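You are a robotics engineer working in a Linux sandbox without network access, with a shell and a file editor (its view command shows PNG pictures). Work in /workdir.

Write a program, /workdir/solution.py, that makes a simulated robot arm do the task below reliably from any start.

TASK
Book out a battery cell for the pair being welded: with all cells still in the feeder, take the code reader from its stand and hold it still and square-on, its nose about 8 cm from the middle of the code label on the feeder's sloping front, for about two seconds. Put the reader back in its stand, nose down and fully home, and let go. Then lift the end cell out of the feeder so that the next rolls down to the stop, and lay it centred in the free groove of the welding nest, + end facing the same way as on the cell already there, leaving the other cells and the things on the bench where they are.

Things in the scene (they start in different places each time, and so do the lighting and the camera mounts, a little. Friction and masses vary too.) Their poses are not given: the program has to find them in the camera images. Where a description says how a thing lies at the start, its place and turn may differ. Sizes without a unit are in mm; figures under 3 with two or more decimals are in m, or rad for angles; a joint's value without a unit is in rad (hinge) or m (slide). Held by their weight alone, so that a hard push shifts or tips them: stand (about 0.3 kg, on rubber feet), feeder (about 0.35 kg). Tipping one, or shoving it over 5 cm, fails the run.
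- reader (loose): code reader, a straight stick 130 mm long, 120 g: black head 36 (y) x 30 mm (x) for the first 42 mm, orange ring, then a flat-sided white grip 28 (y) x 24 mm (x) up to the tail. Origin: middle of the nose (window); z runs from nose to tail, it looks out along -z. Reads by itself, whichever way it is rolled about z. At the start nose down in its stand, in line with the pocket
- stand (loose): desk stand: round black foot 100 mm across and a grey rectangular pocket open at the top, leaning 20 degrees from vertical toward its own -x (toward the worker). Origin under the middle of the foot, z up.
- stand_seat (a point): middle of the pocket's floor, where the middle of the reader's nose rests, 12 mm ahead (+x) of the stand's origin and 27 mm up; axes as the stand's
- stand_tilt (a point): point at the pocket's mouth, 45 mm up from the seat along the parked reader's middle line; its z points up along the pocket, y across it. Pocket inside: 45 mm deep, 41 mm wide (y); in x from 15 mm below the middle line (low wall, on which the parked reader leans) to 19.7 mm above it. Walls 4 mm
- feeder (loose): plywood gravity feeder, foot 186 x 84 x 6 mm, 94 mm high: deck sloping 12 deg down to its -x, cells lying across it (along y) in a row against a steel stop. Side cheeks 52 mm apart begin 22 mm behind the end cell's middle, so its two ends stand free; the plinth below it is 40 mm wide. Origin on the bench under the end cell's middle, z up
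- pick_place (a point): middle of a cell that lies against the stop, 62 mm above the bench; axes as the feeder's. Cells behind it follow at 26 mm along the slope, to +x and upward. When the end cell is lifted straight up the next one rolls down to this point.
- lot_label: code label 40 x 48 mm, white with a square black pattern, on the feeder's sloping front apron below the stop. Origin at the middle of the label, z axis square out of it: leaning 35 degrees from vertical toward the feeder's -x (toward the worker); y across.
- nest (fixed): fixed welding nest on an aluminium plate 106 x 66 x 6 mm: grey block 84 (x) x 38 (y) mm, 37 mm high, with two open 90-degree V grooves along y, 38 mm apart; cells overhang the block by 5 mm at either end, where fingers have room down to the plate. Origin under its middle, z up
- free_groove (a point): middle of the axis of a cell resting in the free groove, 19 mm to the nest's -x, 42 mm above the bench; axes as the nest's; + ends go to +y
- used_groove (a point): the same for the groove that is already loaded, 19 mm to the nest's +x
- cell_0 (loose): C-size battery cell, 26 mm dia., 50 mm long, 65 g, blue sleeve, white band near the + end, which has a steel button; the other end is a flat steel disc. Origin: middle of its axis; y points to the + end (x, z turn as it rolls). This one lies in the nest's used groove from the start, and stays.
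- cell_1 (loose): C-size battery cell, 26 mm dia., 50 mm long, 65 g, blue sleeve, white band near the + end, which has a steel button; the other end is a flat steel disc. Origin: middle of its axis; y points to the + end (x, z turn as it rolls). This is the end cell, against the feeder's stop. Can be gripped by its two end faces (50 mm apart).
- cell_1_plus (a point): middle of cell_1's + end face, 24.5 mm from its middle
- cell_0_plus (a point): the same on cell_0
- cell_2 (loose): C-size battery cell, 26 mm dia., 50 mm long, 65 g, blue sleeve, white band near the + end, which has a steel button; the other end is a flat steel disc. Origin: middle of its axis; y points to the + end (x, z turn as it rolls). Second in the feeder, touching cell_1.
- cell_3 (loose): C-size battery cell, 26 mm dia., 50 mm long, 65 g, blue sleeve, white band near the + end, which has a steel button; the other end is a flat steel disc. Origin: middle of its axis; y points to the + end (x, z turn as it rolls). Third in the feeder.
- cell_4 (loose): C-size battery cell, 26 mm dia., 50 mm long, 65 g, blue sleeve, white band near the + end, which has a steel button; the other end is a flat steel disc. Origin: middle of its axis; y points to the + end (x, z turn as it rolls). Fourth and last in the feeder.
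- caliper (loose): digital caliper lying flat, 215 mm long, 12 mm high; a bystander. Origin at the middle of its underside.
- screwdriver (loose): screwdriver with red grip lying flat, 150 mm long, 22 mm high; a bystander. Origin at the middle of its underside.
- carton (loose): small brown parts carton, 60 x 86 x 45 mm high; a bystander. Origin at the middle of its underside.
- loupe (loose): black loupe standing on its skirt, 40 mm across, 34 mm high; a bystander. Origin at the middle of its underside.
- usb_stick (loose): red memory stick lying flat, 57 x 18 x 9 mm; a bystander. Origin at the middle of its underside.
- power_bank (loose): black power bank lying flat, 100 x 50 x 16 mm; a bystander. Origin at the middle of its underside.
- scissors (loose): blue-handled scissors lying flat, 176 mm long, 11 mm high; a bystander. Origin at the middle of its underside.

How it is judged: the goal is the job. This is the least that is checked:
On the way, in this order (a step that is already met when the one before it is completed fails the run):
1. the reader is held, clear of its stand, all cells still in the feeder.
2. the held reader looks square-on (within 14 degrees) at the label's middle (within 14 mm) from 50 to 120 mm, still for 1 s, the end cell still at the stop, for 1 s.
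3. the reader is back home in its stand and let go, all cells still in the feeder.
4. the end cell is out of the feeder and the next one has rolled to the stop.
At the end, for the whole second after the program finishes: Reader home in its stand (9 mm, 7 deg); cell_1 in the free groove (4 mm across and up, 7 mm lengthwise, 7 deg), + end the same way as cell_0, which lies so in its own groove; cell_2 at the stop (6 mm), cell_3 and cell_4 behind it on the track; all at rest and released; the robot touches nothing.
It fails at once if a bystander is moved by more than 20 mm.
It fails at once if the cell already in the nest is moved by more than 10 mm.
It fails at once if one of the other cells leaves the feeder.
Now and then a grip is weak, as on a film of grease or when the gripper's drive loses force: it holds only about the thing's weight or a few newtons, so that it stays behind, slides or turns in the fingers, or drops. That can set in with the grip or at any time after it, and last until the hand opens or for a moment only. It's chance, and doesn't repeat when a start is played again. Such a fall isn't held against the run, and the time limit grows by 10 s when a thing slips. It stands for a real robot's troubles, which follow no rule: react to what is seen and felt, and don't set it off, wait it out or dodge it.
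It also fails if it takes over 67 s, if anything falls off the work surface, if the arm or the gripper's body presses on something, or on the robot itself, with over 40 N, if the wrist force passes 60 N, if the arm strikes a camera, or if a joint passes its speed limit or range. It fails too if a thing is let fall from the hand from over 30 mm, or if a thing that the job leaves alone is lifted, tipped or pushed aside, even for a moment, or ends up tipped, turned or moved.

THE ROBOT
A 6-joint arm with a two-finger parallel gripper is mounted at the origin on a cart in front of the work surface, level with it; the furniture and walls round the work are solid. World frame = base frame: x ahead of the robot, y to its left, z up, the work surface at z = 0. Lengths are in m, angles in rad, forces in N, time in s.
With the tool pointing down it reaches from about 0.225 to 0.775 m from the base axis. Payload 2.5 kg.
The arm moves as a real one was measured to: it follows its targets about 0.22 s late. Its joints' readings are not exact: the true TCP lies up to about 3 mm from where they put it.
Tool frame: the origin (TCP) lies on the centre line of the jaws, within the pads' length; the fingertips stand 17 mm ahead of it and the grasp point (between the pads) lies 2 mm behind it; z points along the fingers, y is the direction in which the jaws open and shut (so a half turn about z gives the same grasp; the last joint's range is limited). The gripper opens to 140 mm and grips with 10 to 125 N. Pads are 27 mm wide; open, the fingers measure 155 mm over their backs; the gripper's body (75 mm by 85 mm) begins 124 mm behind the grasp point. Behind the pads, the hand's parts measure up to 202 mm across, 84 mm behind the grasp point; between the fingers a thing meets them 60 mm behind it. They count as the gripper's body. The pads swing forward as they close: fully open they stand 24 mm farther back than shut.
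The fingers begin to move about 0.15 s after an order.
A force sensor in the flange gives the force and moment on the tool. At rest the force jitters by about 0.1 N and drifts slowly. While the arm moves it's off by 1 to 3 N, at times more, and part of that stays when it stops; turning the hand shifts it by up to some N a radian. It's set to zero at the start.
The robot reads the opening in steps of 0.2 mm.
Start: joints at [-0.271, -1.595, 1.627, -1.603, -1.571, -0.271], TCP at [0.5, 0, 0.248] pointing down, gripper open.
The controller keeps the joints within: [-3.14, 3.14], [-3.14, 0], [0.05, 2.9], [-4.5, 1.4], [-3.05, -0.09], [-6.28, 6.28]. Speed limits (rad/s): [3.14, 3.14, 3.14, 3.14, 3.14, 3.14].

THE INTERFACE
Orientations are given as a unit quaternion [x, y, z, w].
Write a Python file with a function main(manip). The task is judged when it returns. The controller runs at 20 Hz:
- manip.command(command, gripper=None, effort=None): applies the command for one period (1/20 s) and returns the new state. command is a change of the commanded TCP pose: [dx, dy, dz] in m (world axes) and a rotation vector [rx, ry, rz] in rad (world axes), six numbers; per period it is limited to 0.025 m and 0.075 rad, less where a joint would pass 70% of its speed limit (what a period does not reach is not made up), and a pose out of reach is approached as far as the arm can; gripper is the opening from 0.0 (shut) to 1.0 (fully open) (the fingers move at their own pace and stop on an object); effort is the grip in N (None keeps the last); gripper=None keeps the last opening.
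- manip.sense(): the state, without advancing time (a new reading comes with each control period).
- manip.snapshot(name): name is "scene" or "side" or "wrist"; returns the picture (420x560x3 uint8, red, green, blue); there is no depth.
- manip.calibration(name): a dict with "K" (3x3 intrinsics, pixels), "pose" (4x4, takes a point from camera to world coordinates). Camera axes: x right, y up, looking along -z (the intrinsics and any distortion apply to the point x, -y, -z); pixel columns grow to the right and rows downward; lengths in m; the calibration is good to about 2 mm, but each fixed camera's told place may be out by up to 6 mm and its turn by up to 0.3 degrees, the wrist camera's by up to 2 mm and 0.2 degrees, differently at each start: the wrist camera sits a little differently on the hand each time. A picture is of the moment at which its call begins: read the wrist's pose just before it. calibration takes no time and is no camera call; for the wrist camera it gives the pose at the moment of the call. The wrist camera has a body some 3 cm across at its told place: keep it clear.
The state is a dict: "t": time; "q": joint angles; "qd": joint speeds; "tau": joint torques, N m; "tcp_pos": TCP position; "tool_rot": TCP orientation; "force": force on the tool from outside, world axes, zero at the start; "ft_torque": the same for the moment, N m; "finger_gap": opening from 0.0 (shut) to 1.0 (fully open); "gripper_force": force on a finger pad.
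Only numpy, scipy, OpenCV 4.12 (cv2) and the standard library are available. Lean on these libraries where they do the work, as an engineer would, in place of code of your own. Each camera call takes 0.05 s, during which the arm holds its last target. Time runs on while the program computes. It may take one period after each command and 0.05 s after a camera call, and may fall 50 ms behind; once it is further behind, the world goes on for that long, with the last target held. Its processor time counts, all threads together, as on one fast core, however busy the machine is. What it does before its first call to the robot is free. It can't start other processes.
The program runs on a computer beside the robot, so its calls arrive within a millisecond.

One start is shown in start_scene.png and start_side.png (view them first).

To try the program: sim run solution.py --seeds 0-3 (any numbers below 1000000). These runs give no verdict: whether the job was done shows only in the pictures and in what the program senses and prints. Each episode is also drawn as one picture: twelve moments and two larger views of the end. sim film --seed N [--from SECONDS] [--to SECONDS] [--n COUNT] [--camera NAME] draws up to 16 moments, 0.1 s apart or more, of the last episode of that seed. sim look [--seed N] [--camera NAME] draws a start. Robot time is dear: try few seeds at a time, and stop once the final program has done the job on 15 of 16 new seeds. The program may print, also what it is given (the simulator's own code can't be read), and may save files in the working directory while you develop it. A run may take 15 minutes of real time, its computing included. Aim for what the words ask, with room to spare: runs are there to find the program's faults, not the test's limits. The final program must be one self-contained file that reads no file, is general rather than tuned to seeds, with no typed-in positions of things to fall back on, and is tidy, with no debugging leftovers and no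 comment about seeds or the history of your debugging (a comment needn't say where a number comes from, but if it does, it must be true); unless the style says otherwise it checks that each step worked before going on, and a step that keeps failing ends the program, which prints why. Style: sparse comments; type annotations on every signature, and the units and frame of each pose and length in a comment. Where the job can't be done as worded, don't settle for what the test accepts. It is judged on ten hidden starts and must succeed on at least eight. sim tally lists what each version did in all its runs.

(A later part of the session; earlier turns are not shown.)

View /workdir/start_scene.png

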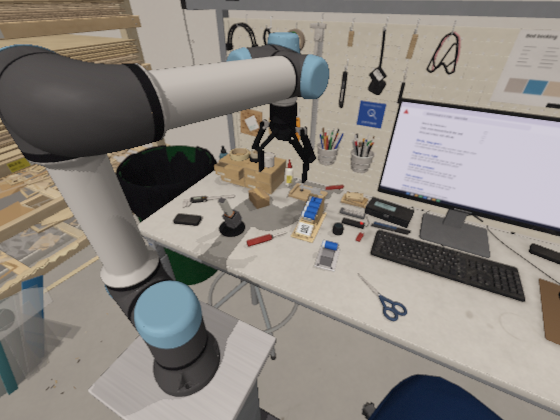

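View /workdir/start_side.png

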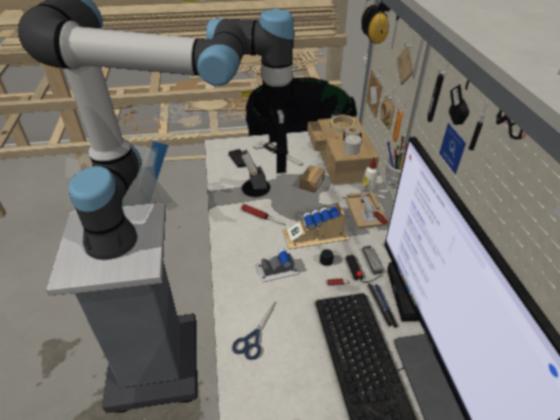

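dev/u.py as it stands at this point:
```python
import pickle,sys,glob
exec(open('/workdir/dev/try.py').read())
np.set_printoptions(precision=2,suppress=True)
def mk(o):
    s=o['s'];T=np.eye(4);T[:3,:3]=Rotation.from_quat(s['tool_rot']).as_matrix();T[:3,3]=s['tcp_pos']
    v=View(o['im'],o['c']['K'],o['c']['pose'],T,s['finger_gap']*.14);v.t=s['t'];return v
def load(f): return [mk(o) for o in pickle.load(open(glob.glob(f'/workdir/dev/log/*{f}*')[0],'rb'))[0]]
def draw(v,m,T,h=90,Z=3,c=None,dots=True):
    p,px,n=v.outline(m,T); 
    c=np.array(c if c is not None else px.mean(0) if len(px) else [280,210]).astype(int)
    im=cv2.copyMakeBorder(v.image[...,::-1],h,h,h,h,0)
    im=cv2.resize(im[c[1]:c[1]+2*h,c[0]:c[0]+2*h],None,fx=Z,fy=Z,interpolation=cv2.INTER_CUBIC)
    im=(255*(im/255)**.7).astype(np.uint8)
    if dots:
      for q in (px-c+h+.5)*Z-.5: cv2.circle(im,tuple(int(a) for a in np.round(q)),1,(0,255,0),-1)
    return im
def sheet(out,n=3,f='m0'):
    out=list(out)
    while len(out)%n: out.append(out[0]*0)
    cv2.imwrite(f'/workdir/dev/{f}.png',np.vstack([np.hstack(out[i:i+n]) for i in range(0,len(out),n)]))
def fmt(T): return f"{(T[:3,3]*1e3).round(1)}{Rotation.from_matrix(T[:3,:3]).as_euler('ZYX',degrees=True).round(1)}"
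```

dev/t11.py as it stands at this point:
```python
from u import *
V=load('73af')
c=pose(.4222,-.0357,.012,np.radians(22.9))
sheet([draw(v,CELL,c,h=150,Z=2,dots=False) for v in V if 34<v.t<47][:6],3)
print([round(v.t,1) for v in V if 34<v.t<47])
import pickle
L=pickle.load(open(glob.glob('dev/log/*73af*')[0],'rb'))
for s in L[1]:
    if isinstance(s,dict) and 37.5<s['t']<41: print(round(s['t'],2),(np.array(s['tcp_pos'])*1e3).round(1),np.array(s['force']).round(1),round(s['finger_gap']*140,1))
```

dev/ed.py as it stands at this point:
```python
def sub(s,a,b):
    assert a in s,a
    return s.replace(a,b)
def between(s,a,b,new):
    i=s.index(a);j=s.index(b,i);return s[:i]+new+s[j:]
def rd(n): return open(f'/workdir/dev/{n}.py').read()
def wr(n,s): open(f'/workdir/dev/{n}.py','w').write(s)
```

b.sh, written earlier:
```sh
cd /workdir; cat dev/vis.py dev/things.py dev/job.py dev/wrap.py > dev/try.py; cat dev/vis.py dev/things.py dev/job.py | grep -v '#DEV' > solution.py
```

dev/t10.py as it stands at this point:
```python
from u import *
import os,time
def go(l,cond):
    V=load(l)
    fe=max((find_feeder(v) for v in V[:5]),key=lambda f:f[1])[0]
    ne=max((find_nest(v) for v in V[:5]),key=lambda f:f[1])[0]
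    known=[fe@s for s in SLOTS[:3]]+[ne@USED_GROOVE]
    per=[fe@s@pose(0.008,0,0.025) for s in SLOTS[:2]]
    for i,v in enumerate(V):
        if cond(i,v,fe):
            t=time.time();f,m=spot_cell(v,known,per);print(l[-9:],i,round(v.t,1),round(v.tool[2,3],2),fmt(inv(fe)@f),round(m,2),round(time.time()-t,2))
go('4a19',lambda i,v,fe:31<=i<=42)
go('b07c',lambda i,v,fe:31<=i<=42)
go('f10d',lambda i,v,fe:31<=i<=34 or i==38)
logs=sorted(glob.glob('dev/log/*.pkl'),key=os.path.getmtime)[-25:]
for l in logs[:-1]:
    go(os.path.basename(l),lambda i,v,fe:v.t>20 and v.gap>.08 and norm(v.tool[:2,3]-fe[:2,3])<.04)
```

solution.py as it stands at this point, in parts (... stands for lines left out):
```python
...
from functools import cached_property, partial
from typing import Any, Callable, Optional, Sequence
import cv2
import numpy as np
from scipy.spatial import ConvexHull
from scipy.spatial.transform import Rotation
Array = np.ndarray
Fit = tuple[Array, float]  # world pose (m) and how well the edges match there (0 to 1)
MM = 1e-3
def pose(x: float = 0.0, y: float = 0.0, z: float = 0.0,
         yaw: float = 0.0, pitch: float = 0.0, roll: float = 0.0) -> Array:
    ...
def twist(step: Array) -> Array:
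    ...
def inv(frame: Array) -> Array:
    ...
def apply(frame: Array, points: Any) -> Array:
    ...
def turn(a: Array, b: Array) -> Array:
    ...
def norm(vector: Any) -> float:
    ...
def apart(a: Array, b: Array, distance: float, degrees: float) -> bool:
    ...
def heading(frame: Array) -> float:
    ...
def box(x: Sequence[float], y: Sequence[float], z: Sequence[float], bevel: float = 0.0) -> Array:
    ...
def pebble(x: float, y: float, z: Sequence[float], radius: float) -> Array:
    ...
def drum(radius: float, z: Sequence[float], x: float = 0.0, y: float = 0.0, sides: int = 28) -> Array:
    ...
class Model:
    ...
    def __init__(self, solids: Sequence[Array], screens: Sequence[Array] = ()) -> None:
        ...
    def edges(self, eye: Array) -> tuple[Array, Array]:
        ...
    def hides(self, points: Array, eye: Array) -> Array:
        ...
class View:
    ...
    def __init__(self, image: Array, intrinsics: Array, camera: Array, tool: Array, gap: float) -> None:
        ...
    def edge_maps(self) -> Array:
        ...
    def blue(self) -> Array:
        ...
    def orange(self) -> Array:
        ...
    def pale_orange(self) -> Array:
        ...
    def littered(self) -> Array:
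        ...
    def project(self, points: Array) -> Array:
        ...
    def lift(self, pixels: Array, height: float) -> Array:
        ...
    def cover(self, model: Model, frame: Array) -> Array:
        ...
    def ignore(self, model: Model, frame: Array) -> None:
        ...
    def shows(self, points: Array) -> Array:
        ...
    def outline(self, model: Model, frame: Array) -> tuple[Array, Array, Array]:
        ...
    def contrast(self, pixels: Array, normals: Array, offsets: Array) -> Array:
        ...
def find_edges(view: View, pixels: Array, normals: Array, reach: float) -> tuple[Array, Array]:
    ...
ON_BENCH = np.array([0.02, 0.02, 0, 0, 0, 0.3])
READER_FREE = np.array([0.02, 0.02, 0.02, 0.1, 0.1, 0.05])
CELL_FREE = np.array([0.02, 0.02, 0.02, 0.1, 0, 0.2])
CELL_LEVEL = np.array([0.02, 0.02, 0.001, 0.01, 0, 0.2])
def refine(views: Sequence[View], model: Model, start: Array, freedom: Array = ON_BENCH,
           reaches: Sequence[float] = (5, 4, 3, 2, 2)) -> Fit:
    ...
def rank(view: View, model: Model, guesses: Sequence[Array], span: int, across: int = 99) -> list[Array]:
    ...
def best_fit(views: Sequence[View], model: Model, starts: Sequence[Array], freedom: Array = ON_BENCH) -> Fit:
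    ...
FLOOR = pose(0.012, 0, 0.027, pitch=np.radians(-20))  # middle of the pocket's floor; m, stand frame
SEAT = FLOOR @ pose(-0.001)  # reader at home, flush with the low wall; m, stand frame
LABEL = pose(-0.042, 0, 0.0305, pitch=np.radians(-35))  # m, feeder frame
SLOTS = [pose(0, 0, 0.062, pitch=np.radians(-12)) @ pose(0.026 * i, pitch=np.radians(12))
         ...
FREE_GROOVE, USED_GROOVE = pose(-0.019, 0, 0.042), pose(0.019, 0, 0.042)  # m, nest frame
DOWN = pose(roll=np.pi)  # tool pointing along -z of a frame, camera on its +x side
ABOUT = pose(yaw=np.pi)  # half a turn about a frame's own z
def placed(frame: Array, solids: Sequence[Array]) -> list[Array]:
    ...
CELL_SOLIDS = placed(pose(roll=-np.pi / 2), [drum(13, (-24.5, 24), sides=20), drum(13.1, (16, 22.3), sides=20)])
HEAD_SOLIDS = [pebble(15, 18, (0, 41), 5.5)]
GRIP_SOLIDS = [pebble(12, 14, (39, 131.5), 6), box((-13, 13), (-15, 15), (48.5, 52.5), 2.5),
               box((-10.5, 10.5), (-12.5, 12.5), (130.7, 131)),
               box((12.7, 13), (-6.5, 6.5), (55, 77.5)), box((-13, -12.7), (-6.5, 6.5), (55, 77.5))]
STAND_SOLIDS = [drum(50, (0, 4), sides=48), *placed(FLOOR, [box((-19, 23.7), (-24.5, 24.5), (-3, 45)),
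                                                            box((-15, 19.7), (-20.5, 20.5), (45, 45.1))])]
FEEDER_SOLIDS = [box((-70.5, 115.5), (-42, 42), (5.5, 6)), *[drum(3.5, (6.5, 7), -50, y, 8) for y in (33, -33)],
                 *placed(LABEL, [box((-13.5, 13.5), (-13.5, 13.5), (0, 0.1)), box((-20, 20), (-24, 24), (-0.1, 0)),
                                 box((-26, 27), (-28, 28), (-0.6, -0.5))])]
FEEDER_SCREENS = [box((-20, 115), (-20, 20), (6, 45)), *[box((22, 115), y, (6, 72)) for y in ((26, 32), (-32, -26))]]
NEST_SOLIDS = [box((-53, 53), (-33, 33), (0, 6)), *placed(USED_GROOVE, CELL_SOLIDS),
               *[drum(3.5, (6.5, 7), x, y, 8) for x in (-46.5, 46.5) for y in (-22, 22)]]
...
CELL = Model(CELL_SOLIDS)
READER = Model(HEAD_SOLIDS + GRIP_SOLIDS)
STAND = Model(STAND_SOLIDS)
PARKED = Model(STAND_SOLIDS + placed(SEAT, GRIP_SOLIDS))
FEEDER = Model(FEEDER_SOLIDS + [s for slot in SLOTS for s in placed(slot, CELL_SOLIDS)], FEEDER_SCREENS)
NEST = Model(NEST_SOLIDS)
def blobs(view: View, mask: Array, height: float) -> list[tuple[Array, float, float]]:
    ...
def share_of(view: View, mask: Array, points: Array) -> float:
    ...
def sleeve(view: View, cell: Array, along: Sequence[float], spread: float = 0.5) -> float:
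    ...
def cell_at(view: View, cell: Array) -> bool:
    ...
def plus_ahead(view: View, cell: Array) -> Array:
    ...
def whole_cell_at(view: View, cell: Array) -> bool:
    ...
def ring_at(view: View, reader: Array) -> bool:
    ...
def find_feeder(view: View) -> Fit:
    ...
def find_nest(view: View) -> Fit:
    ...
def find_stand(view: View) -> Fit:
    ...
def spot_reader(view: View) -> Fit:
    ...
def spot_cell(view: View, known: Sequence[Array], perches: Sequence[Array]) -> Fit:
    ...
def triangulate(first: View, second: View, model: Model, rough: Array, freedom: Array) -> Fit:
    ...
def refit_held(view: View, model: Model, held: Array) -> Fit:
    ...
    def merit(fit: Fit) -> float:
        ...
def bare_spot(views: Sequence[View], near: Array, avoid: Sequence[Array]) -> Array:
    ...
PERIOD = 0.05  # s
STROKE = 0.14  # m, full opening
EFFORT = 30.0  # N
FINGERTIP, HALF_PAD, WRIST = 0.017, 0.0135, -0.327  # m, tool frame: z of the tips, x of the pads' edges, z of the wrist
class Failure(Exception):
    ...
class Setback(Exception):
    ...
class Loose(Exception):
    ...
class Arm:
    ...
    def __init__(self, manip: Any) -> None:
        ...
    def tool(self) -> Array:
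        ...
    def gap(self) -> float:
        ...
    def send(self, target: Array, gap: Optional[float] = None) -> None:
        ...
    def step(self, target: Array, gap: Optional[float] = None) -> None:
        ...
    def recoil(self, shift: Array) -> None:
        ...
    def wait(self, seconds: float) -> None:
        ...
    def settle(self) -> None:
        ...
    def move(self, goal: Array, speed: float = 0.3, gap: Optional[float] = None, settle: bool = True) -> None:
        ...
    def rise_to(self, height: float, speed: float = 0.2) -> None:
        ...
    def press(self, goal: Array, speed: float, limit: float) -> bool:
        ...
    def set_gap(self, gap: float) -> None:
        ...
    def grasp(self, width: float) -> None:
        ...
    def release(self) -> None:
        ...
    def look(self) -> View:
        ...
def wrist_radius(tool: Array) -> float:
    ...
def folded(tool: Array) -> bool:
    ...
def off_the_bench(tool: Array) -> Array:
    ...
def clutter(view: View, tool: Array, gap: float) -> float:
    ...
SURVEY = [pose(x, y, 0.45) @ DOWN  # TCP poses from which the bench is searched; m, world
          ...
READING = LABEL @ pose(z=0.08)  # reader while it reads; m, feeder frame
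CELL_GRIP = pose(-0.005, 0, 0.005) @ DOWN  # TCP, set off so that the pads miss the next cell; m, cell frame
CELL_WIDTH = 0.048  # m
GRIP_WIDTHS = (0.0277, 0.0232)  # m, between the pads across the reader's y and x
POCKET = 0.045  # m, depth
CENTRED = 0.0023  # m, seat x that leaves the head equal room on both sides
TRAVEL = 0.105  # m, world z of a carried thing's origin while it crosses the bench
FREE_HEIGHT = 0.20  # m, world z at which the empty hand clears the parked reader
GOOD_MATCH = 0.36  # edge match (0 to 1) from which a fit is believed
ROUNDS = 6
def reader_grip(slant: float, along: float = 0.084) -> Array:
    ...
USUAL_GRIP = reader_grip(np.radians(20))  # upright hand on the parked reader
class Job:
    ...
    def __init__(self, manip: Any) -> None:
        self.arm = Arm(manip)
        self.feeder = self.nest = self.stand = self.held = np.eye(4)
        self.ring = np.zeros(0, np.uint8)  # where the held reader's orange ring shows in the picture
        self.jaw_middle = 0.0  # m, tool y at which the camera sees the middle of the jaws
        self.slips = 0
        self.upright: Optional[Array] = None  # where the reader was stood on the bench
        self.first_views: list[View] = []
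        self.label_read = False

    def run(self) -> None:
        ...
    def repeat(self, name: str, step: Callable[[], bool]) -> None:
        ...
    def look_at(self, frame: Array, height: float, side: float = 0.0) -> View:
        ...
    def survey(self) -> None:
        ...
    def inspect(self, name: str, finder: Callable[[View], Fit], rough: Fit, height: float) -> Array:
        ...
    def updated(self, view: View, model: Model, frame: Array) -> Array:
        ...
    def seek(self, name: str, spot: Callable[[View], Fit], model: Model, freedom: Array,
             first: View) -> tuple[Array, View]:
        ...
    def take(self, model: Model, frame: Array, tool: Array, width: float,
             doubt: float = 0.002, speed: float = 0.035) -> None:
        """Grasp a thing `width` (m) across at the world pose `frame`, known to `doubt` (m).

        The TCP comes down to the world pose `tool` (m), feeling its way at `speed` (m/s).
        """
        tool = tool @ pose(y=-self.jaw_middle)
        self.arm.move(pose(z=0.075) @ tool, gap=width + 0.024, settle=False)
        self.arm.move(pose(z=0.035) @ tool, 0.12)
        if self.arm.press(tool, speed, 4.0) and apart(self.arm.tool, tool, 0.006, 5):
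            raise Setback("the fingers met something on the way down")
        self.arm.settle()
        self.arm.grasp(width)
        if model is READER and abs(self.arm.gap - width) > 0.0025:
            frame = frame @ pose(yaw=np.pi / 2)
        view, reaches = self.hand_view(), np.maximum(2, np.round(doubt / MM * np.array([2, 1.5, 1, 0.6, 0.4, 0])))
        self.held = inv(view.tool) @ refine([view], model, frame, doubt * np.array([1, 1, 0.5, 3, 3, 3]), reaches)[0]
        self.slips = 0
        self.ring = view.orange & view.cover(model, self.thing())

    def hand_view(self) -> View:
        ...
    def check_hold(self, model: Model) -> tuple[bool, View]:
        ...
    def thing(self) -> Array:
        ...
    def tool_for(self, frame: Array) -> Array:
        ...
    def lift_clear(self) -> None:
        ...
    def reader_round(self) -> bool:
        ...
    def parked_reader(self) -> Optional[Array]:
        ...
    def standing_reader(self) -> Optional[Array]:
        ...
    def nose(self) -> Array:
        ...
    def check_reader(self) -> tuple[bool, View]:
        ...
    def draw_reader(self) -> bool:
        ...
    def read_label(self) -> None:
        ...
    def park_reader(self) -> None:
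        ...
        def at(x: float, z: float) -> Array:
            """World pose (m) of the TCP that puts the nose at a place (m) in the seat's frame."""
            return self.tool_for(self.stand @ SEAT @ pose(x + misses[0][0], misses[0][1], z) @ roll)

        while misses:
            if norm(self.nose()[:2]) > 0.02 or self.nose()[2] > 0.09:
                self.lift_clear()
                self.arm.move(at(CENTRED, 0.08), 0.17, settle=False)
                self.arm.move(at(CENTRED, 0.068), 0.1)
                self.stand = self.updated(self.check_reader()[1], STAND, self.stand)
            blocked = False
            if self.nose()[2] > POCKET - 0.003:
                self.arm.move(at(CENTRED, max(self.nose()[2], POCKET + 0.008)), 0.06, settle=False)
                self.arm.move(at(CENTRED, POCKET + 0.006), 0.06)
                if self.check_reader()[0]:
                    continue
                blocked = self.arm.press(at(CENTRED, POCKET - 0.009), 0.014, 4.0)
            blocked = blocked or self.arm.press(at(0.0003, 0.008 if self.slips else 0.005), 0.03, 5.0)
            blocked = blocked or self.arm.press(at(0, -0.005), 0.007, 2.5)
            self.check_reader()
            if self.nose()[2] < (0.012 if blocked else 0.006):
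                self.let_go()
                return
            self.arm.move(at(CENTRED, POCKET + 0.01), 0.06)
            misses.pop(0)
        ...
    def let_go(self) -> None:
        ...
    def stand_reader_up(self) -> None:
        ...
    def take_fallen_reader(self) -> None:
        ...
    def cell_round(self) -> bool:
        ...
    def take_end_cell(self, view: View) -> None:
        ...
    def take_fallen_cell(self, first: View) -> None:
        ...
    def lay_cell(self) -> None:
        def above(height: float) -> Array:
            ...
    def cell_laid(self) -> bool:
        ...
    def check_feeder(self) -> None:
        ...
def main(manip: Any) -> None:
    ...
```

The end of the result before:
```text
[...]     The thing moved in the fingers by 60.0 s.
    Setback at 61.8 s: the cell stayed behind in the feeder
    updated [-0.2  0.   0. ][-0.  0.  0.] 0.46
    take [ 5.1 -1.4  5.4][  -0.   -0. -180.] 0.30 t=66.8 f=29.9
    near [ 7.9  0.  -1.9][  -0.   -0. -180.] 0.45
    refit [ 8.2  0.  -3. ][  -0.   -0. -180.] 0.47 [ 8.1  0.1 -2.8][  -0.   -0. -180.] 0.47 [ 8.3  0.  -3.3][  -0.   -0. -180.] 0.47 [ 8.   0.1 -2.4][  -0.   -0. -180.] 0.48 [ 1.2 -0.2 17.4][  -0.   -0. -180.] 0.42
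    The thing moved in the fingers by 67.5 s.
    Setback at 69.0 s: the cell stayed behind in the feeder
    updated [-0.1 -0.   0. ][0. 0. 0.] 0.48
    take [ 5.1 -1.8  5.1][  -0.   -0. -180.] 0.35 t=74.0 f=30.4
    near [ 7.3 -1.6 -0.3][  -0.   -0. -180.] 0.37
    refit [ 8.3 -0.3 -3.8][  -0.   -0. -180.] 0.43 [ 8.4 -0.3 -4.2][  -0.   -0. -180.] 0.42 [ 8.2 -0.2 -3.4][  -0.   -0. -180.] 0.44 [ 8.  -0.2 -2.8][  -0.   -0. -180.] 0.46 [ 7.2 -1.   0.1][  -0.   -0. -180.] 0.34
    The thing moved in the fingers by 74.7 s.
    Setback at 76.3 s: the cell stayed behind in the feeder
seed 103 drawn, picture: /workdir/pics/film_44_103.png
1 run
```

```bash
cd /workdir; cat > dev/t11.py <<'E'
from u import *
V=load('0607')
st=pose(.4739,-.2489,0,np.radians(-5.0))
for i,v in enumerate(V): print(i,round(v.t,1),round(v.gap*1e3,1),end=' | ')
def near(t): return min(V,key=lambda v:abs(v.t-t))
h=pose(.0288,-.0014,.079,0,np.radians(19.9),np.pi)
hc=pose(.0051,-.0013,.0053,0,0,np.pi)
out=[draw(near(t),READER,near(t).tool@h,h=100) for t in (9.8,10.8,15.5)]+[draw(near(t),CELL,near(t).tool@hc,h=100) for t in (44.9,45.5,51.8)]
sheet(out,3)
print()
for t,m,H in ((9.8,READER,h),(10.8,READER,h),(15.5,READER,h),(44.9,CELL,hc),(45.5,CELL,hc),(51.8,CELL,hc)):
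    v=near(t);v.screens=[(STAND,st)]
    print(t,fmt(inv(v.tool)@v.camera))
    for dy in (-4,-2,0,2,4,6):
        f,mm=refine([v],m,v.tool@pose(y=dy*MM)@H,.002*np.array([1,1,.5,3,3,3]),(4,3,2,2,2,2));print('  ',dy,fmt(inv(v.tool)@f),round(mm,2))
E
python3 dev/t11.py
```

View /workdir/dev/m0.png

```text
0 1.2 140.0 | 1 3.3 90.1 | 2 4.8 90.1 | 3 6.3 90.1 | 4 6.5 90.1 | 5 9.8 27.6 | 6 10.6 27.6 | 7 11.6 27.6 | 8 13.5 27.6 | 9 13.7 27.6 | 10 13.8 27.6 | 11 13.9 27.6 | 12 14.1 27.6 | 13 14.2 27.6 | 14 14.4 27.6 | 15 14.6 27.6 | 16 14.7 27.6 | 17 14.8 27.6 | 18 15.0 27.6 | 19 15.2 27.6 | 20 15.3 27.6 | 21 15.4 27.6 | 22 15.6 27.6 | 23 17.8 27.6 | 24 18.8 27.6 | 25 20.1 27.6 | 26 21.5 27.6 | 27 22.8 27.6 | 28 24.2 27.6 | 29 25.4 27.6 | 30 26.9 27.6 | 31 27.9 27.6 | 32 29.3 27.6 | 33 30.2 27.6 | 34 31.6 27.6 | 35 32.6 27.6 | 36 34.0 27.6 | 37 38.0 27.6 | 38 39.8 90.1 | 39 41.6 90.1 | 40 44.9 47.7 | 41 45.5 47.7 | 42 48.5 90.1 | 43 51.8 47.7 | 44 52.4 47.7 | 45 56.1 90.1 | 46 59.4 47.7 | 47 60.0 47.7 | 48 63.5 90.1 | 49 66.8 47.7 | 50 67.5 48.2 | 51 70.8 90.1 | 52 74.0 47.7 | 53 74.7 47.7 | 
9.8 [  65.5  -21.7 -207.6][ 90.   -0.  -11.6]
   -4 [28.7 -6.1 79.1][  0.   19.9 180. ] 0.29
   -2 [28.7 -3.5 79. ][ -0.   19.9 180. ] 0.26
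   0 [28.7 -1.6 79. ][  0.   19.9 180. ] 0.27
   2 [28.8  2.3 78.9][   0.    19.9 -180. ] 0.57
   4 [28.8  2.4 78.9][  0.   19.9 180. ] 0.58
   6 [28.7  4.7 79. ][  -0.    19.9 -180. ] 0.32
10.8 [  65.5  -21.7 -207.6][ 90.   -0.  -11.6]
   -4 [28.6 -6.4 79.1][ -0.   19.9 180. ] 0.27
   -2 [28.6 -3.5 79.1][   0.    19.9 -180. ] 0.26
   0 [28.7 -1.7 79.1][  0.   19.9 180. ] 0.25
   2 [28.8  2.3 78.9][   0.    19.9 -180. ] 0.57
   4 [28.8  2.4 78.9][  0.   19.9 180. ] 0.57
   6 [28.7  4.7 79. ][  -0.    19.9 -180. ] 0.33
15.5 [  65.5  -21.7 -207.6][ 90.   -0.  -11.6]
   -4 [28.6 -5.6 79.1][ -0.   19.8 180. ] 0.26
   -2 [28.6 -3.5 79.1][ -0.   19.8 180. ] 0.27
   0 [28.6 -1.4 79.1][   0.    19.8 -180. ] 0.29
   2 [28.7  2.5 78.9][  0.   19.8 179.9] 0.62
   4 [28.7  2.6 78.9][  0.   19.8 179.9] 0.62
   6 [28.7  2.6 78.9][  0.   19.8 179.9] 0.62
44.9 [  65.5  -21.7 -207.6][ 90.   -0.  -11.6]
   -4 [ 5.1 -4.4  5.3][  -0.   -0. -180.] 0.35
   -2 [ 5.1 -4.3  5.3][ -0.  -0. 180.] 0.35
   0 [ 5.1 -1.3  5.4][  -0.   -0. -180.] 0.31
   2 [5.1 2.  5.2][  -0.   -0. -180.] 0.49
   4 [5.1 2.  5.3][  -0.   -0. -180.] 0.5
   6 [5.1 3.7 5.4][ -0.  -0. 180.] 0.33
45.5 [  65.5  -21.7 -207.6][ 90.   -0.  -11.6]
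   -4 [ 5.6 -4.4  5.2][  -0.    0. -180.] 0.42
   -2 [ 5.6 -4.3  5.2][ -0.   0. 180.] 0.42
   0 [5.5 0.2 5.3][  -0.    0. -180.] 0.34
   2 [5.6 1.9 5.2][  -0.    0. -180.] 0.57
   4 [5.6 2.  5.2][  -0.    0. -180.] 0.58
   6 [5.5 3.8 5.3][ -0.   0. 180.] 0.38
51.8 [  65.5  -21.8 -207.6][ 90.   -0.  -11.6]
   -4 [ 3.9 -4.4  5.2][  -0.   -0. -180.] 0.42
   -2 [ 3.9 -4.2  5.2][  -0.   -0. -180.] 0.41
   0 [3.9 0.3 5.2][  -0.1   -0.  -180. ] 0.35
   2 [4.1 2.1 5.1][  -0.1   -0.  -180. ] 0.51
   4 [4.1 2.1 5.1][  -0.1   -0.  -180. ] 0.51
   6 [3.9 3.8 5.3][  -0.   -0. -180.] 0.38
```

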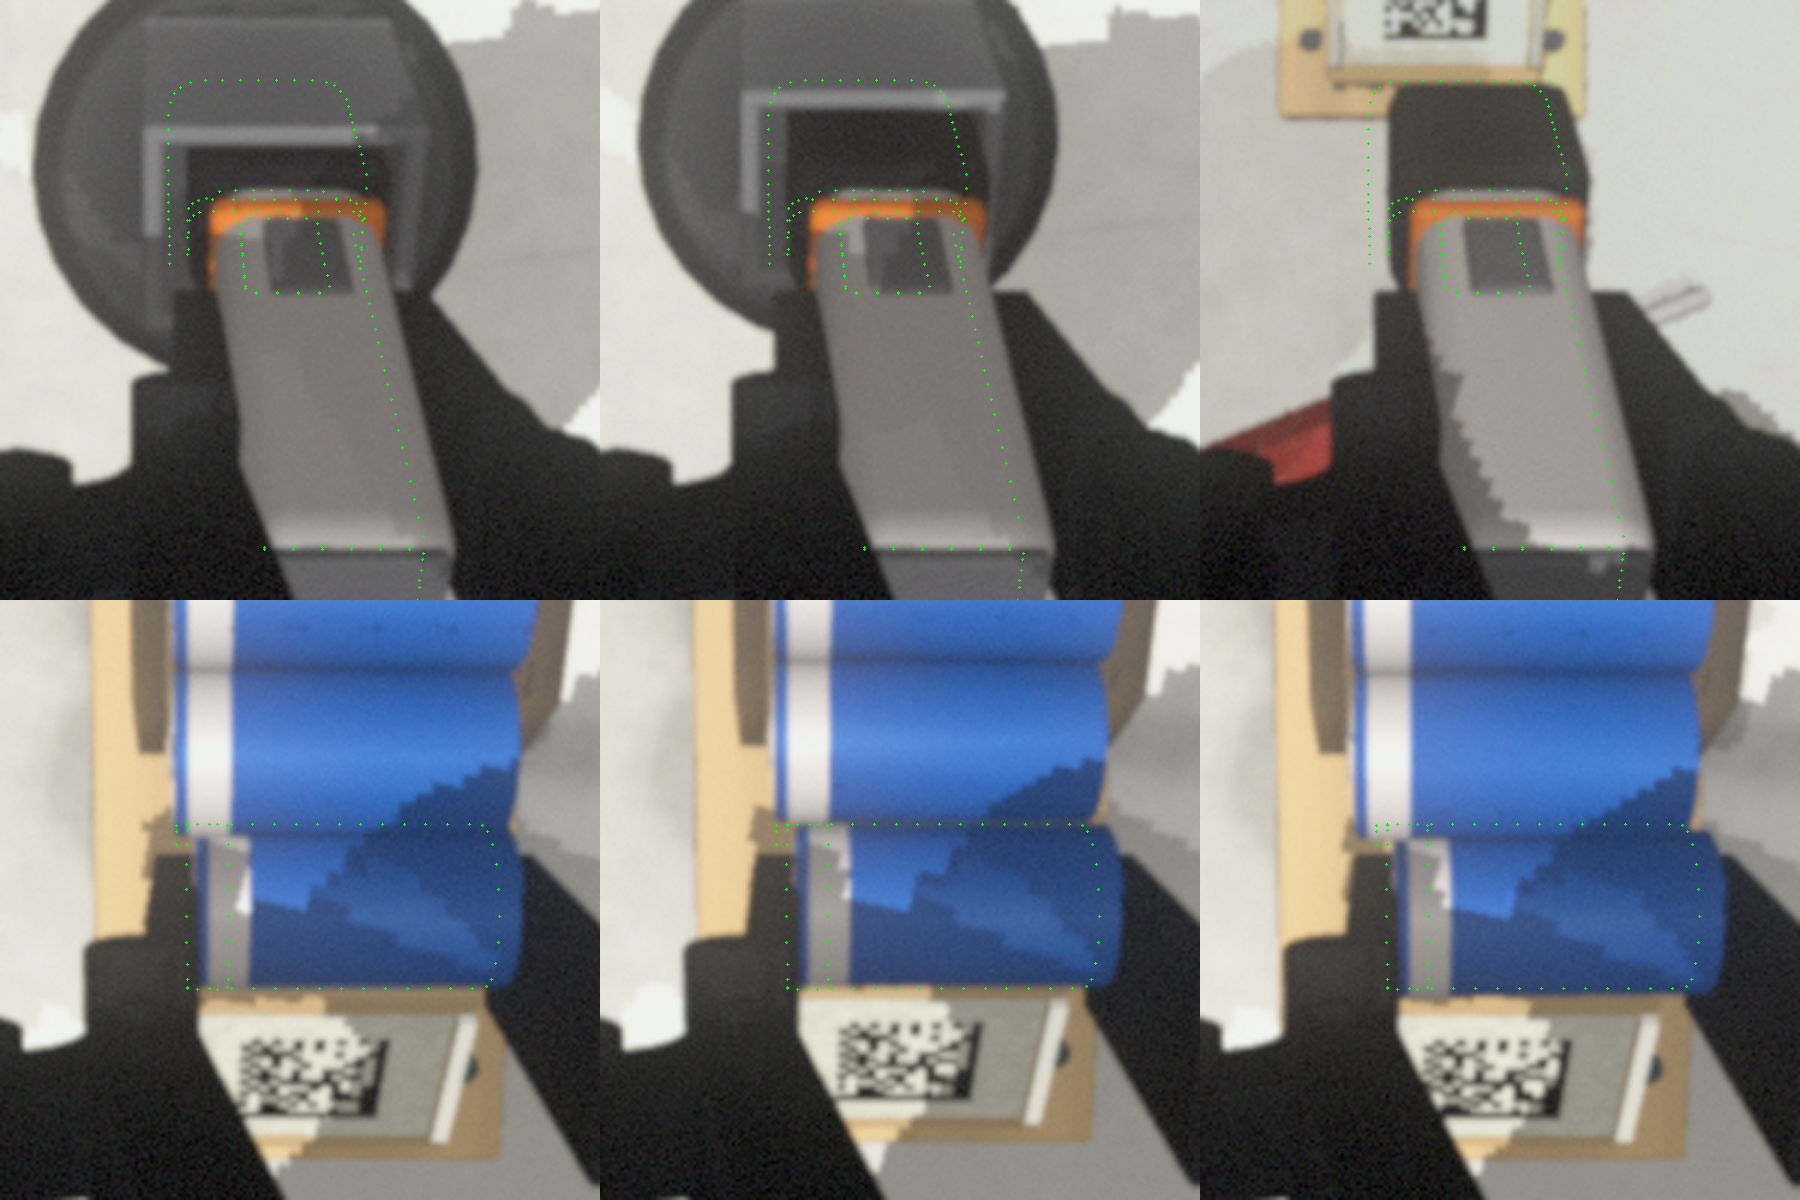

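```bash
cd /workdir/dev; python3 - <<'E'
from ed import *
s=rd('job')
s=between(s,"        view, reaches = self.hand_view()","        self.slips = 0\n        self.ring",'''        view, reaches = self.hand_view(), np.maximum(2, np.round(doubt / MM * np.array([2, 1.5, 1, 0.6, 0.4])))
        before = inv(view.tool) @ frame
        fits = [refine([view], model, view.tool @ pose(y=pushed) @ before, doubt * np.array([1, 1, 0.5, 3, 3, 3]), reaches)
                for pushed in np.arange(-3, 4) * 0.0015]
        self.held = inv(view.tool) @ max(fits, key=lambda fit: fit[1])[0]
''')
s=sub(s,'''        before = inv(view.tool) @ frame
        fits = [refine([view], model, view.tool @ pose(y=pushed) @ before, doubt * np.array([1, 1, 0.5, 3, 3, 3]), reaches)
                for pushed in np.arange(-3, 4) * 0.0015]
''','''        centred = [pose(*(shift * view.tool[:3, 1])) @ frame for shift in np.arange(-3, 4) * 0.0015]  # by the jaws
        fits = [refine([view], model, start, doubt * np.array([1, 1, 0.5, 3, 3, 3]), reaches) for start in centred]
''')
s=sub(s,'''            self.arm.move(at(CENTRED, POCKET + 0.01), 0.06)
''','''            print(f"The reader missed the pocket at {self.arm.state['t']:.1f} s.")
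            self.arm.move(at(CENTRED, POCKET + 0.01), 0.06)
''')
wr('job',s)
E
sh b.sh; cd ..;  awk 'length>120{print FILENAME": "FNR": "length}' solution.py; sim run dev/try.py --seeds 103 | cut -c1-220
cat > dev/t12.py <<'E'
from u import *
import os
h=pose(.0287,0,.079,0,np.radians(20),np.pi);hc=pose(.005,0,.005,0,0,np.pi)
for l in sorted(glob.glob('dev/log/*.pkl'),key=os.path.getmtime)[-32:]:
    V=load(os.path.basename(l));out=[]
    st=max((find_stand(v) for v in V[:5]),key=lambda f:f[1])[0]
    for m,H,g in ((READER,h,.0277),(CELL,hc,.048)):
        c=[v for v in V if abs(v.gap-g)<.002]
        if not c: continue
        v=c[0];v.screens=[(STAND,st)]
        f=sorted([refine([v],m,v.tool@pose(y=dy)@H,.002*np.array([1,1,.5,3,3,3]),(4,3,2,2,2)) for dy in np.arange(-3,4)*.0015],key=lambda f:-f[1])
        y=[(inv(v.tool)@a)[1,3]*1e3 for a,_ in f]
        rival=max([b for (a,b),yy in zip(f,y) if abs(yy-y[0])>1],default=0)
        out.append(f"{(inv(v.tool)@f[0][0])[:3,3]*1e3} {f[0][1]:.2f} rival {rival:.2f}")
    print(l[-8:],*out)
E
python3 dev/t12.py
```

```text
seed 103: ran (44.33 s, 0.78 s of it while the program computed)
  peaks (forces smoothed over 0.04 s; joint_speed as a share of its limit): {'wrist_N': 14.61, 'joint_speed': 0.35}
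  printed:
    dev/log/23092_50f9.pkl
    survey [488.2 245.2   0. ][10.7  0.   0. ] 0.45 [574.   -7.3  -0. ][11.8  0.   0. ] 0.55 [ 474.4 -249.     0. ][-5.1  0.   0. ] 0.63
    nest [491.  244.7   0. ][10.6  0.   0. ] 0.43
    feeder [575.8  -8.4   0. ][11.9  0.   0. ] 0.52
    stand [ 473.9 -248.9    0. ][-5.3  0.   0. ] 0.59
    updated [-0.1 -0.   0. ][0.2 0.  0. ] 0.55
    parked [-0.5 -0.   0.1][-0.1  0.3 -0.1] 0.56
    take [28.9  2.4 78.9][ -0.   19.9 180. ] 0.57 t=9.8 f=29.6
    updated [ 0.9  0.1 -0. ][-0.  0.  0.] 0.56
    near [20.9  2.5 82.2][  0.   15.8 179.9] 0.61
    The thing moved in the fingers by 15.6 s.
    read [-9.4 -0.2 80.1][-0.   4.1 -0.1] 1.00 t=15.6
    read [-0.1  0.  80. ][-0.  0.  0.] 0.00 t=18.3
    updated [ 0.3 -0.1  0. ][-0.4  0.   0. ] 0.55
    nose [ 0.1 -0.1  0.1][0. 0. 0.] 1.00
    updated [-0.3  0.2  0. ][0.4 0.  0. ] 0.54
    parked [-0.4  0.2  0.4][-0.1 -0.2 -0.2] 0.55
    updated [-0.6 -0.1 -0. ][0. 0. 0.] 0.49
    take [5.2 2.1 5.3][  -0.   -0. -180.] 0.51 t=32.8 f=30.0
    near [6.  1.9 4.1][  -0.   -0. -180.] 0.57
    near [5.6 2.  4.9][  -0.   -0. -180.] 0.61
    near [5.3 2.  5.5][  -0.   -0. -180.] 0.62
    updated [ 0.6  0.1 -0. ][0.3 0.  0. ] 0.49
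    laid [-0.1 -0.   0.2][ 0. -0. -0.] 0.00
    updated [-0.4 -0.2  0. ][0.1 0.  0. ] 0.38
    final [0.1 0.4 0.1][-0.8  0.   0. ] 0.00
    Done: label read, reader home, cell in the nest, next cell at the stop.
seed 103 drawn, picture: /workdir/pics/film_45_103.png
1 run
edb9.pkl [28.61  0.9  79.15] 0.58 rival 0.27 [5.57 0.31 5.04] 0.53 rival 0.36
c98e.pkl [29.04 -0.08 79.09] 0.57 rival 0.25 [ 5.56 -1.01  5.19] 0.52 rival 0.33
af93.pkl [28.58  1.9  79.12] 0.56 rival 0.27 [5.1  1.41 4.85] 0.52 rival 0.39
b97e.pkl [28.62  1.34 78.96] 0.58 rival 0.29 [4.72 0.86 4.87] 0.52 rival 0.41
8a98.pkl [28.56  0.36 79.16] 0.60 rival 0.29 [5.1  0.08 4.96] 0.54 rival 0.35
c59d.pkl [28.8   1.54 79.06] 0.58 rival 0.28 [4.94 0.81 4.96] 0.52 rival 0.41
e53a.pkl [28.54  1.98 79.22] 0.57 rival 0.29 [4.78 1.34 4.92] 0.58 rival 0.41
a92c.pkl [28.57  1.85 79.3 ] 0.60 rival 0.31 [5.39 1.32 5.05] 0.55 rival 0.38
b72a.pkl [28.72  2.07 79.05] 0.59 rival 0.31 [5.22 1.4  4.94] 0.55 rival 0.42
3c02.pkl [28.81  1.7  79.09] 0.57 rival 0.27 [4.96 1.14 4.86] 0.52 rival 0.36
97e3.pkl [28.89  1.52 78.99] 0.59 rival 0.29
5ab1.pkl [28.51  0.43 79.23] 0.60 rival 0.28
635b.pkl [28.6   1.83 79.27] 0.60 rival 0.30
f10d.pkl [28.63  1.35 78.89] 0.58 rival 0.29 [4.76 0.89 4.88] 0.52 rival 0.41
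2f23.pkl [28.62  0.44 79.16] 0.61 rival 0.28
b07c.pkl [28.66  1.8  79.11] 0.57 rival 0.30 [4.8  1.35 4.94] 0.58 rival 0.43
96ef.pkl [28.17  1.55 79.09] 0.49 rival 0.19 [4.92 0.76 4.99] 0.53 rival 0.41
6281.pkl [28.74  1.58 79.16] 0.61 rival 0.29 [5.34 1.31 5.01] 0.55 rival 0.37
5490.pkl [28.76  1.81 78.97] 0.57 rival 0.28
a5fb.pkl [28.8   1.59 79.11] 0.61 rival 0.30 [5.38 1.31 5.01] 0.55 rival 0.38
c1fe.pkl [28.57  0.4  79.17] 0.61 rival 0.28 [5.08 0.09 4.96] 0.55 rival 0.36
d36d.pkl [28.58  1.8  79.18] 0.57 rival 0.30
f14f.pkl [28.67  1.9  79.02] 0.57 rival 0.30 [4.76 1.36 4.94] 0.58 rival 0.40
2071.pkl [28.99  1.46 78.87] 0.58 rival 0.27
0ceb.pkl [28.85  1.75 78.86] 0.57 rival 0.28 [5.06 1.4  4.85] 0.52 rival 0.38
5b8e.pkl [29.    1.88 78.69] 0.60 rival 0.33 [5.22 1.4  4.93] 0.56 rival 0.42
ecfd.pkl [29.03  1.45 78.85] 0.53 rival 0.25 [4.94 1.15 4.84] 0.52 rival 0.37
4a19.pkl [28.83  1.74 78.85] 0.57 rival 0.30 [4.79 1.35 4.94] 0.58 rival 0.42
73af.pkl [28.8   1.91 78.96] 0.57 rival 0.29 [4.76 1.36 4.93] 0.58 rival 0.42
d0df.pkl [28.73  1.45 78.76] 0.60 rival 0.29 [4.76 0.89 4.88] 0.53 rival 0.41
0607.pkl [28.85  2.45 78.98] 0.57 rival 0.29 [5.21 2.01 5.01] 0.50 rival 0.35
50f9.pkl [28.86  2.44 78.96] 0.57 rival 0.32 [5.28 2.05 5.05] 0.51 rival 0.35
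```

```bash
cd /workdir; md5sum solution.py; sim run solution.py --seeds 104-109
```

```text
3dc86ef8536ae229993a2cbfe6c92775  solution.py
seed 104: ran (39.98 s, 1.02 s of it while the program computed)
  peaks (forces smoothed over 0.04 s; joint_speed as a share of its limit): {'wrist_N': 18.15, 'joint_speed': 0.38}
  printed:
    Done: label read, reader home, cell in the nest, next cell at the stop.
seed 105: ran (41.99 s, 1.24 s of it while the program computed)
  peaks (forces smoothed over 0.04 s; joint_speed as a share of its limit): {'wrist_N': 17.91, 'joint_speed': 0.37}
  printed:
    Done: label read, reader home, cell in the nest, next cell at the stop.
seed 106: ran (23.66 s, 2.96 s of it while the program computed)
  peaks (forces smoothed over 0.04 s; joint_speed as a share of its limit): {'wrist_N': 2.16, 'joint_speed': 0.35}
  printed:
    Stopped: could not find the fallen reader within reach.
seed 107: ran (39.83 s, 0.97 s of it while the program computed)
  peaks (forces smoothed over 0.04 s; joint_speed as a share of its limit): {'wrist_N': 13.99, 'joint_speed': 0.42}
  printed:
    Done: label read, reader home, cell in the nest, next cell at the stop.
seed 108: ran (42.48 s, 1.07 s of it while the program computed)
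  peaks (forces smoothed over 0.04 s; joint_speed as a share of its limit): {'wrist_N': 15.64, 'joint_speed': 0.43}
  printed:
    Done: label read, reader home, cell in the nest, next cell at the stop.
seed 109: ran (39.83 s, 0.68 s of it while the program computed)
  peaks (forces smoothed over 0.04 s; joint_speed as a share of its limit): {'wrist_N': 15.59, 'joint_speed': 0.37}
  printed:
    Done: label read, reader home, cell in the nest, next cell at the stop.
seed 104 drawn, picture: /workdir/pics/film_51_104.png
seed 105 drawn, picture: /workdir/pics/film_51_105.png
seed 106 drawn, picture: /workdir/pics/film_51_106.png
seed 107 drawn, picture: /workdir/pics/film_51_107.png
seed 108 drawn, picture: /workdir/pics/film_51_108.png
seed 109 drawn, picture: /workdir/pics/film_51_109.png
6 run
```

```bash
cd /workdir; sim run dev/try.py --seeds 106 | cut -c1-220 | tee dev/o.txt; L=$(grep -o '[0-9a-f]*\.pkl' dev/o.txt); cat > dev/t11.py <<E
from u import *
V=load('$L')
sheet([v.image[...,::-1] for v in V[:6]],3)
E
python3 dev/t11.py
```

View /workdir/dev/m0.png

```text
seed 106: ran (40.69 s, 0.84 s of it while the program computed)
  peaks (forces smoothed over 0.04 s; joint_speed as a share of its limit): {'wrist_N': 15.02, 'joint_speed': 0.35}
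  printed:
    dev/log/23433_fafd.pkl
    survey [ 486.5 -151.7    0. ][-5.  0.  0.] 0.43 [607.5  -4.7   0. ][6.2 0.  0. ] 0.51 [492.6 233.6   0. ][12.3  0.   0. ] 0.62
    nest [ 486.6 -152.5   -0. ][-5.  0.  0.] 0.44
    feeder [607.7  -6.2  -0. ][6.3 0.  0. ] 0.50
    stand [494.6 231.6  -0. ][12.6  0.   0. ] 0.59
    updated [0.1 0.1 0. ][-0.2  0.   0. ] 0.56
    parked [-0.4  0.2  0.3][-0.3  0.2  0.3] 0.58
    take [28.8  1.4 78.9][  -0.    19.9 -179.9] 0.59 t=9.6 f=29.3
    updated [ 0.7 -0.  -0. ][0.3 0.  0. ] 0.55
    read [-0.7  0.5 80.3][-0.2  0.  -0.2] 0.00 t=15.5
    updated [ 0.4 -0.1  0. ][-0.1  0.   0. ] 0.63
    nose [0.1 0.  0.5][0. 0. 0.] 1.00
    updated [-0.5  0.   0. ][-0.  0.  0.] 0.56
    parked [-0.4  0.5  0.5][-0.1 -0.3  0.2] 0.55
    updated [-0.6 -0.2  0. ][-0.3  0.   0. ] 0.47
    take [4.8 1.2 5.2][  -0.   -0. -180.] 0.51 t=29.7 f=30.0
    near [5.6 1.1 3.8][  -0.   -0. -180.] 0.55
    refit [5.7 1.1 3.6][  -0.   -0. -180.] 0.56 [5.8 1.1 3.4][  -0.   -0. -180.] 0.55 [5.6 1.1 3.9][  -0.   -0. -180.] 0.56 [5.9 1.1 3.1][  -0.   -0. -180.] 0.55 [ 2.   1.3 13.9][  -0.   -0. -180.] 0.52
    near [5.2 1.2 4.5][  -0.   -0. -180.] 0.64
    near [5.1 1.2 5. ][  -0.   -0. -180.] 0.65
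    updated [ 0.4 -0.4  0. ][-0.2  0.   0. ] 0.51
    laid [-0.2 -0.   0.5][-0.  0. -0.] 0.00
    updated [-0.3  0.3  0. ][0.1 0.  0. ] 0.37
    final [-0.4  0.3  0. ][ 0. -0.  0.] 0.00
    Done: label read, reader home, cell in the nest, next cell at the stop.
seed 106 drawn, picture: /workdir/pics/film_52_106.png
1 run
```

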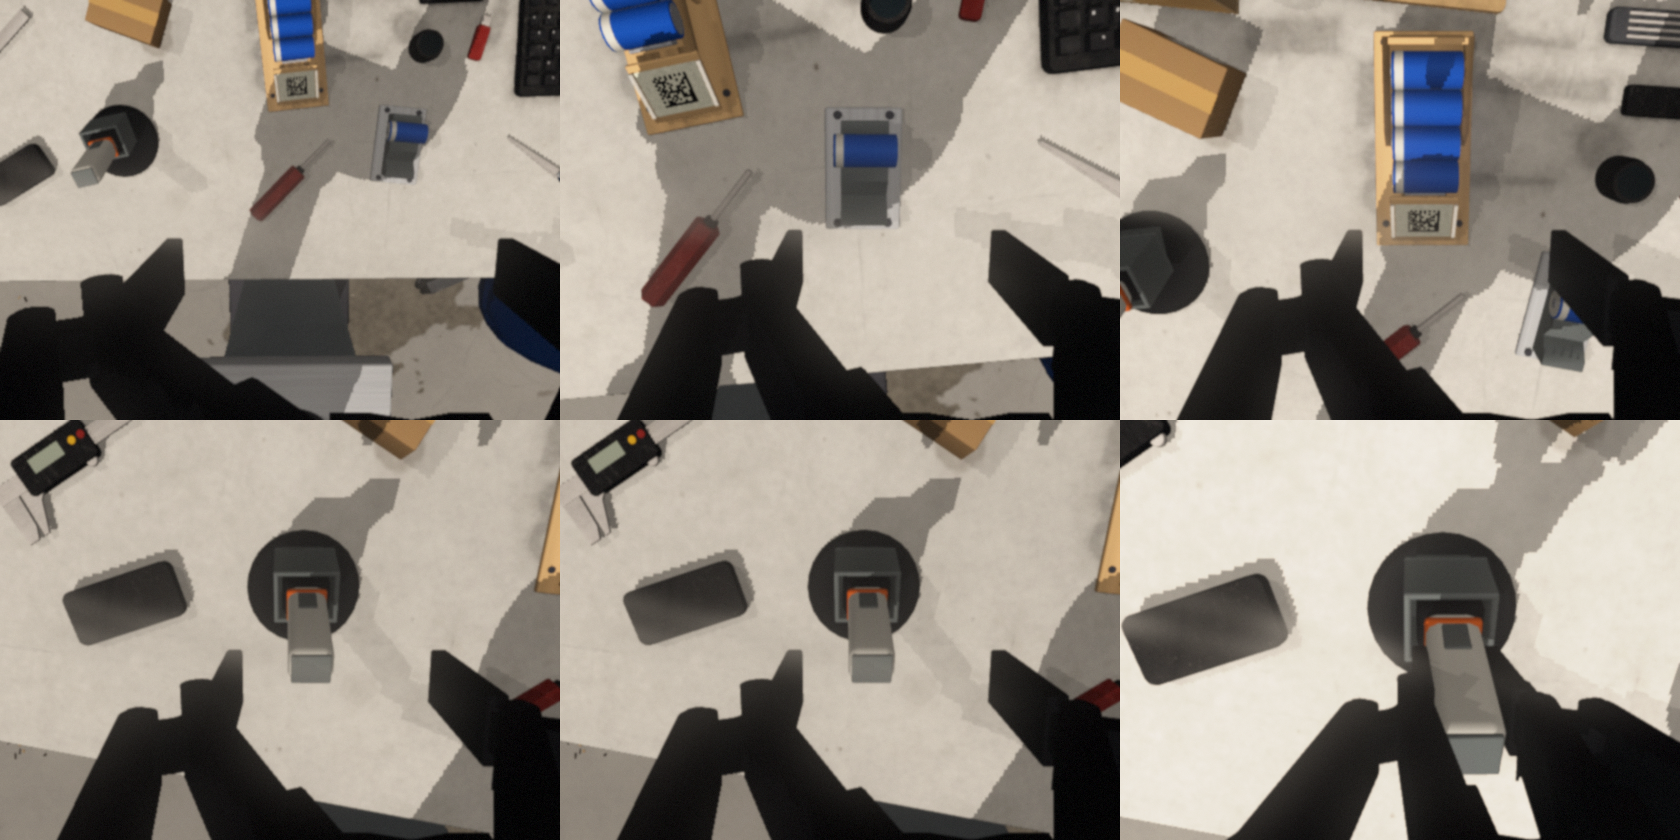

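```bash
cd /workdir; cat > dev/t12.py <<'E'
from u import *
import os
around = [(x, y, z) for x in np.linspace(-13, 13, 7) for y in np.linspace(-15, 15, 7) for z in (48, 51)]
seen=set()
for l in sorted(glob.glob('dev/log/*.pkl'),key=os.path.getmtime)[::-1]:
    try: V=load(os.path.basename(l))
    except Exception as e: continue
    if len(V)<5: continue
    st=max((find_stand(v) for v in V[:5]),key=lambda f:f[1])[0]
    key=tuple((st[:2,3]*100).round())
    if key in seen: continue
    seen.add(key)
    for v in V[:7]:
        if norm(v.tool[:2,3]-st[:2,3])<.04 and v.gap>.08:
            v.screens=[(STAND,st)]
            r,m=refine([v],READER,st@SEAT,np.array([2, 2, 2, 20, 20, 20]) * MM)
            ring=Model([box((-13,13),(-15,15),(47,53))]); cov=v.cover(ring,r)>0
            px=v.hsv[cov]; px=px[(px[:,1]>150)]
            print(l[-8:],round(m,2),'share %.2f'%share_of(v,v.orange,apply(r,MM*np.array(around))),'n',(v.orange>0)[cov].sum(),(v.pale_orange>0)[cov].sum(),'of',cov.sum(),'H',np.percentile(px[:,0],[5,50,95]),'S',np.percentile(px[:,1],[50,95]),'V',np.percentile(px[:,2],[5,50]), 'fs %.2f'%find_stand(V[0])[1], 'n0', [int(a) for mid,a,_ in blobs(V[0],V[0].orange,.074) if norm(mid[:2]-st[:2,3])<.03])
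E
python3 dev/t12.py
```

```text
fafd.pkl 0.59 share 0.08 n 116 268 of 1977 H [ 8.  9. 10.] S [181. 204.] V [ 80.8 111. ] fs 0.62 n0 [19, 19]
fafd.pkl 0.58 share 0.06 n 120 271 of 1907 H [ 8.  9. 10.] S [183.  205.8] V [ 81. 111.] fs 0.62 n0 [19, 19]
50f9.pkl 0.55 share 0.07 n 145 249 of 1907 H [ 9. 11. 13.] S [193. 210.] V [ 91. 153.] fs 0.63 n0 [25, 22]
50f9.pkl 0.55 share 0.09 n 166 262 of 1929 H [ 9. 10. 12.] S [193.5 210. ] V [ 81.8 155. ] fs 0.63 n0 [25, 22]
d0df.pkl 0.56 share 0.19 n 230 327 of 1929 H [ 8. 10. 11.] S [204. 229.] V [ 47.85 181.  ] fs 0.65 n0 [171]
d0df.pkl 0.58 share 0.18 n 222 322 of 1907 H [ 8. 10. 11.] S [205. 228.] V [ 55.3 183. ] fs 0.65 n0 [171]
73af.pkl 0.6 share 0.13 n 202 290 of 1973 H [ 8. 10. 12.] S [205. 228.] V [ 44. 173.] fs 0.64 n0 [154]
73af.pkl 0.59 share 0.16 n 228 308 of 1926 H [ 8. 10. 12.] S [207. 228.] V [ 40.65 175.  ] fs 0.64 n0 [154]
ecfd.pkl 0.21 share 0.09 n 149 262 of 2031 H [ 9. 11. 12.] S [190.  215.7] V [ 72.5 103. ] fs 0.65 n0 [58, 20, 15]
ecfd.pkl 0.21 share 0.07 n 146 259 of 2054 H [ 9. 11. 11.] S [190. 215.] V [ 65.65 103.5 ] fs 0.65 n0 [58, 20, 15]
5b8e.pkl 0.59 share 0.18 n 208 316 of 1954 H [ 7.  9. 10.] S [203. 232.] V [ 30. 141.] fs 0.65 n0 [127, 27]
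5b8e.pkl 0.6 share 0.18 n 192 300 of 1954 H [ 8. 10. 11.] S [204. 232.] V [ 32.85 142.  ] fs 0.65 n0 [127, 27]
0ceb.pkl 0.58 share 0.12 n 182 281 of 1929 H [ 8.  10.  10.2] S [200. 231.] V [ 33.8 106. ] fs 0.66 n0 [120, 15]
0ceb.pkl 0.59 share 0.14 n 188 291 of 1954 H [ 8.   9.5 10. ] S [200.   229.35] V [ 32.95 103.  ] fs 0.66 n0 [120, 15]
c1fe.pkl 0.59 share 0.10 n 171 266 of 1930 H [ 8. 10. 11.] S [198. 227.] V [ 34.5 121. ] fs 0.59 n0 [22]
c1fe.pkl 0.58 share 0.11 n 170 245 of 1934 H [ 8. 10. 11.] S [202. 228.] V [ 36. 117.] fs 0.59 n0 [22]
a5fb.pkl 0.58 share 0.10 n 189 280 of 1958 H [ 8. 10. 45.] S [205.   243.15] V [ 6. 95.] fs 0.65 n0 [154]
a5fb.pkl 0.58 share 0.08 n 165 261 of 1907 H [ 8. 10. 23.] S [204. 240.] V [10. 92.] fs 0.65 n0 [154]
96ef.pkl 0.54 share 0.09 n 148 267 of 1929 H [ 8.  9. 10.] S [186. 209.] V [ 82. 137.] fs 0.64 n0 [93]
96ef.pkl 0.55 share 0.08 n 151 262 of 1930 H [ 8.  9. 10.] S [190. 210.] V [ 73.6 134. ] fs 0.64 n0 [93]
96ef.pkl 0.53 share 0.09 n 155 262 of 1910 H [ 8.  9. 10.] S [191. 211.] V [ 72. 135.] fs 0.64 n0 [93]
Traceback (most recent call last):
  File "/workdir/dev/t12.py", line 19, in <module>
    print(l[-8:],round(m,2),'share %.2f'%share_of(v,v.orange,apply(r,MM*np.array(around))),'n',(v.orange>0)[cov].sum(),(v.pale_orange>0)[cov].sum(),'of',cov.sum(),'H',np.percentile(px[:,0],[5,50,95]),'S',np.percentile(px[:,1],[50,95]),'V',np.percentile(px[:,2],[5,50]), 'fs %.2f'%find_stand(V[0])[1], 'n0', [int(a) for mid,a,_ in blobs(V[0],V[0].orange,.074) if norm(mid[:2]-st[:2,3])<.03])
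                                                                                                                                                                       ~~~~~~~~~~~~~^^^^^^^^^^^^^^^^^^^
IndexError: index 0 is out of bounds for axis 0 with size 0
```

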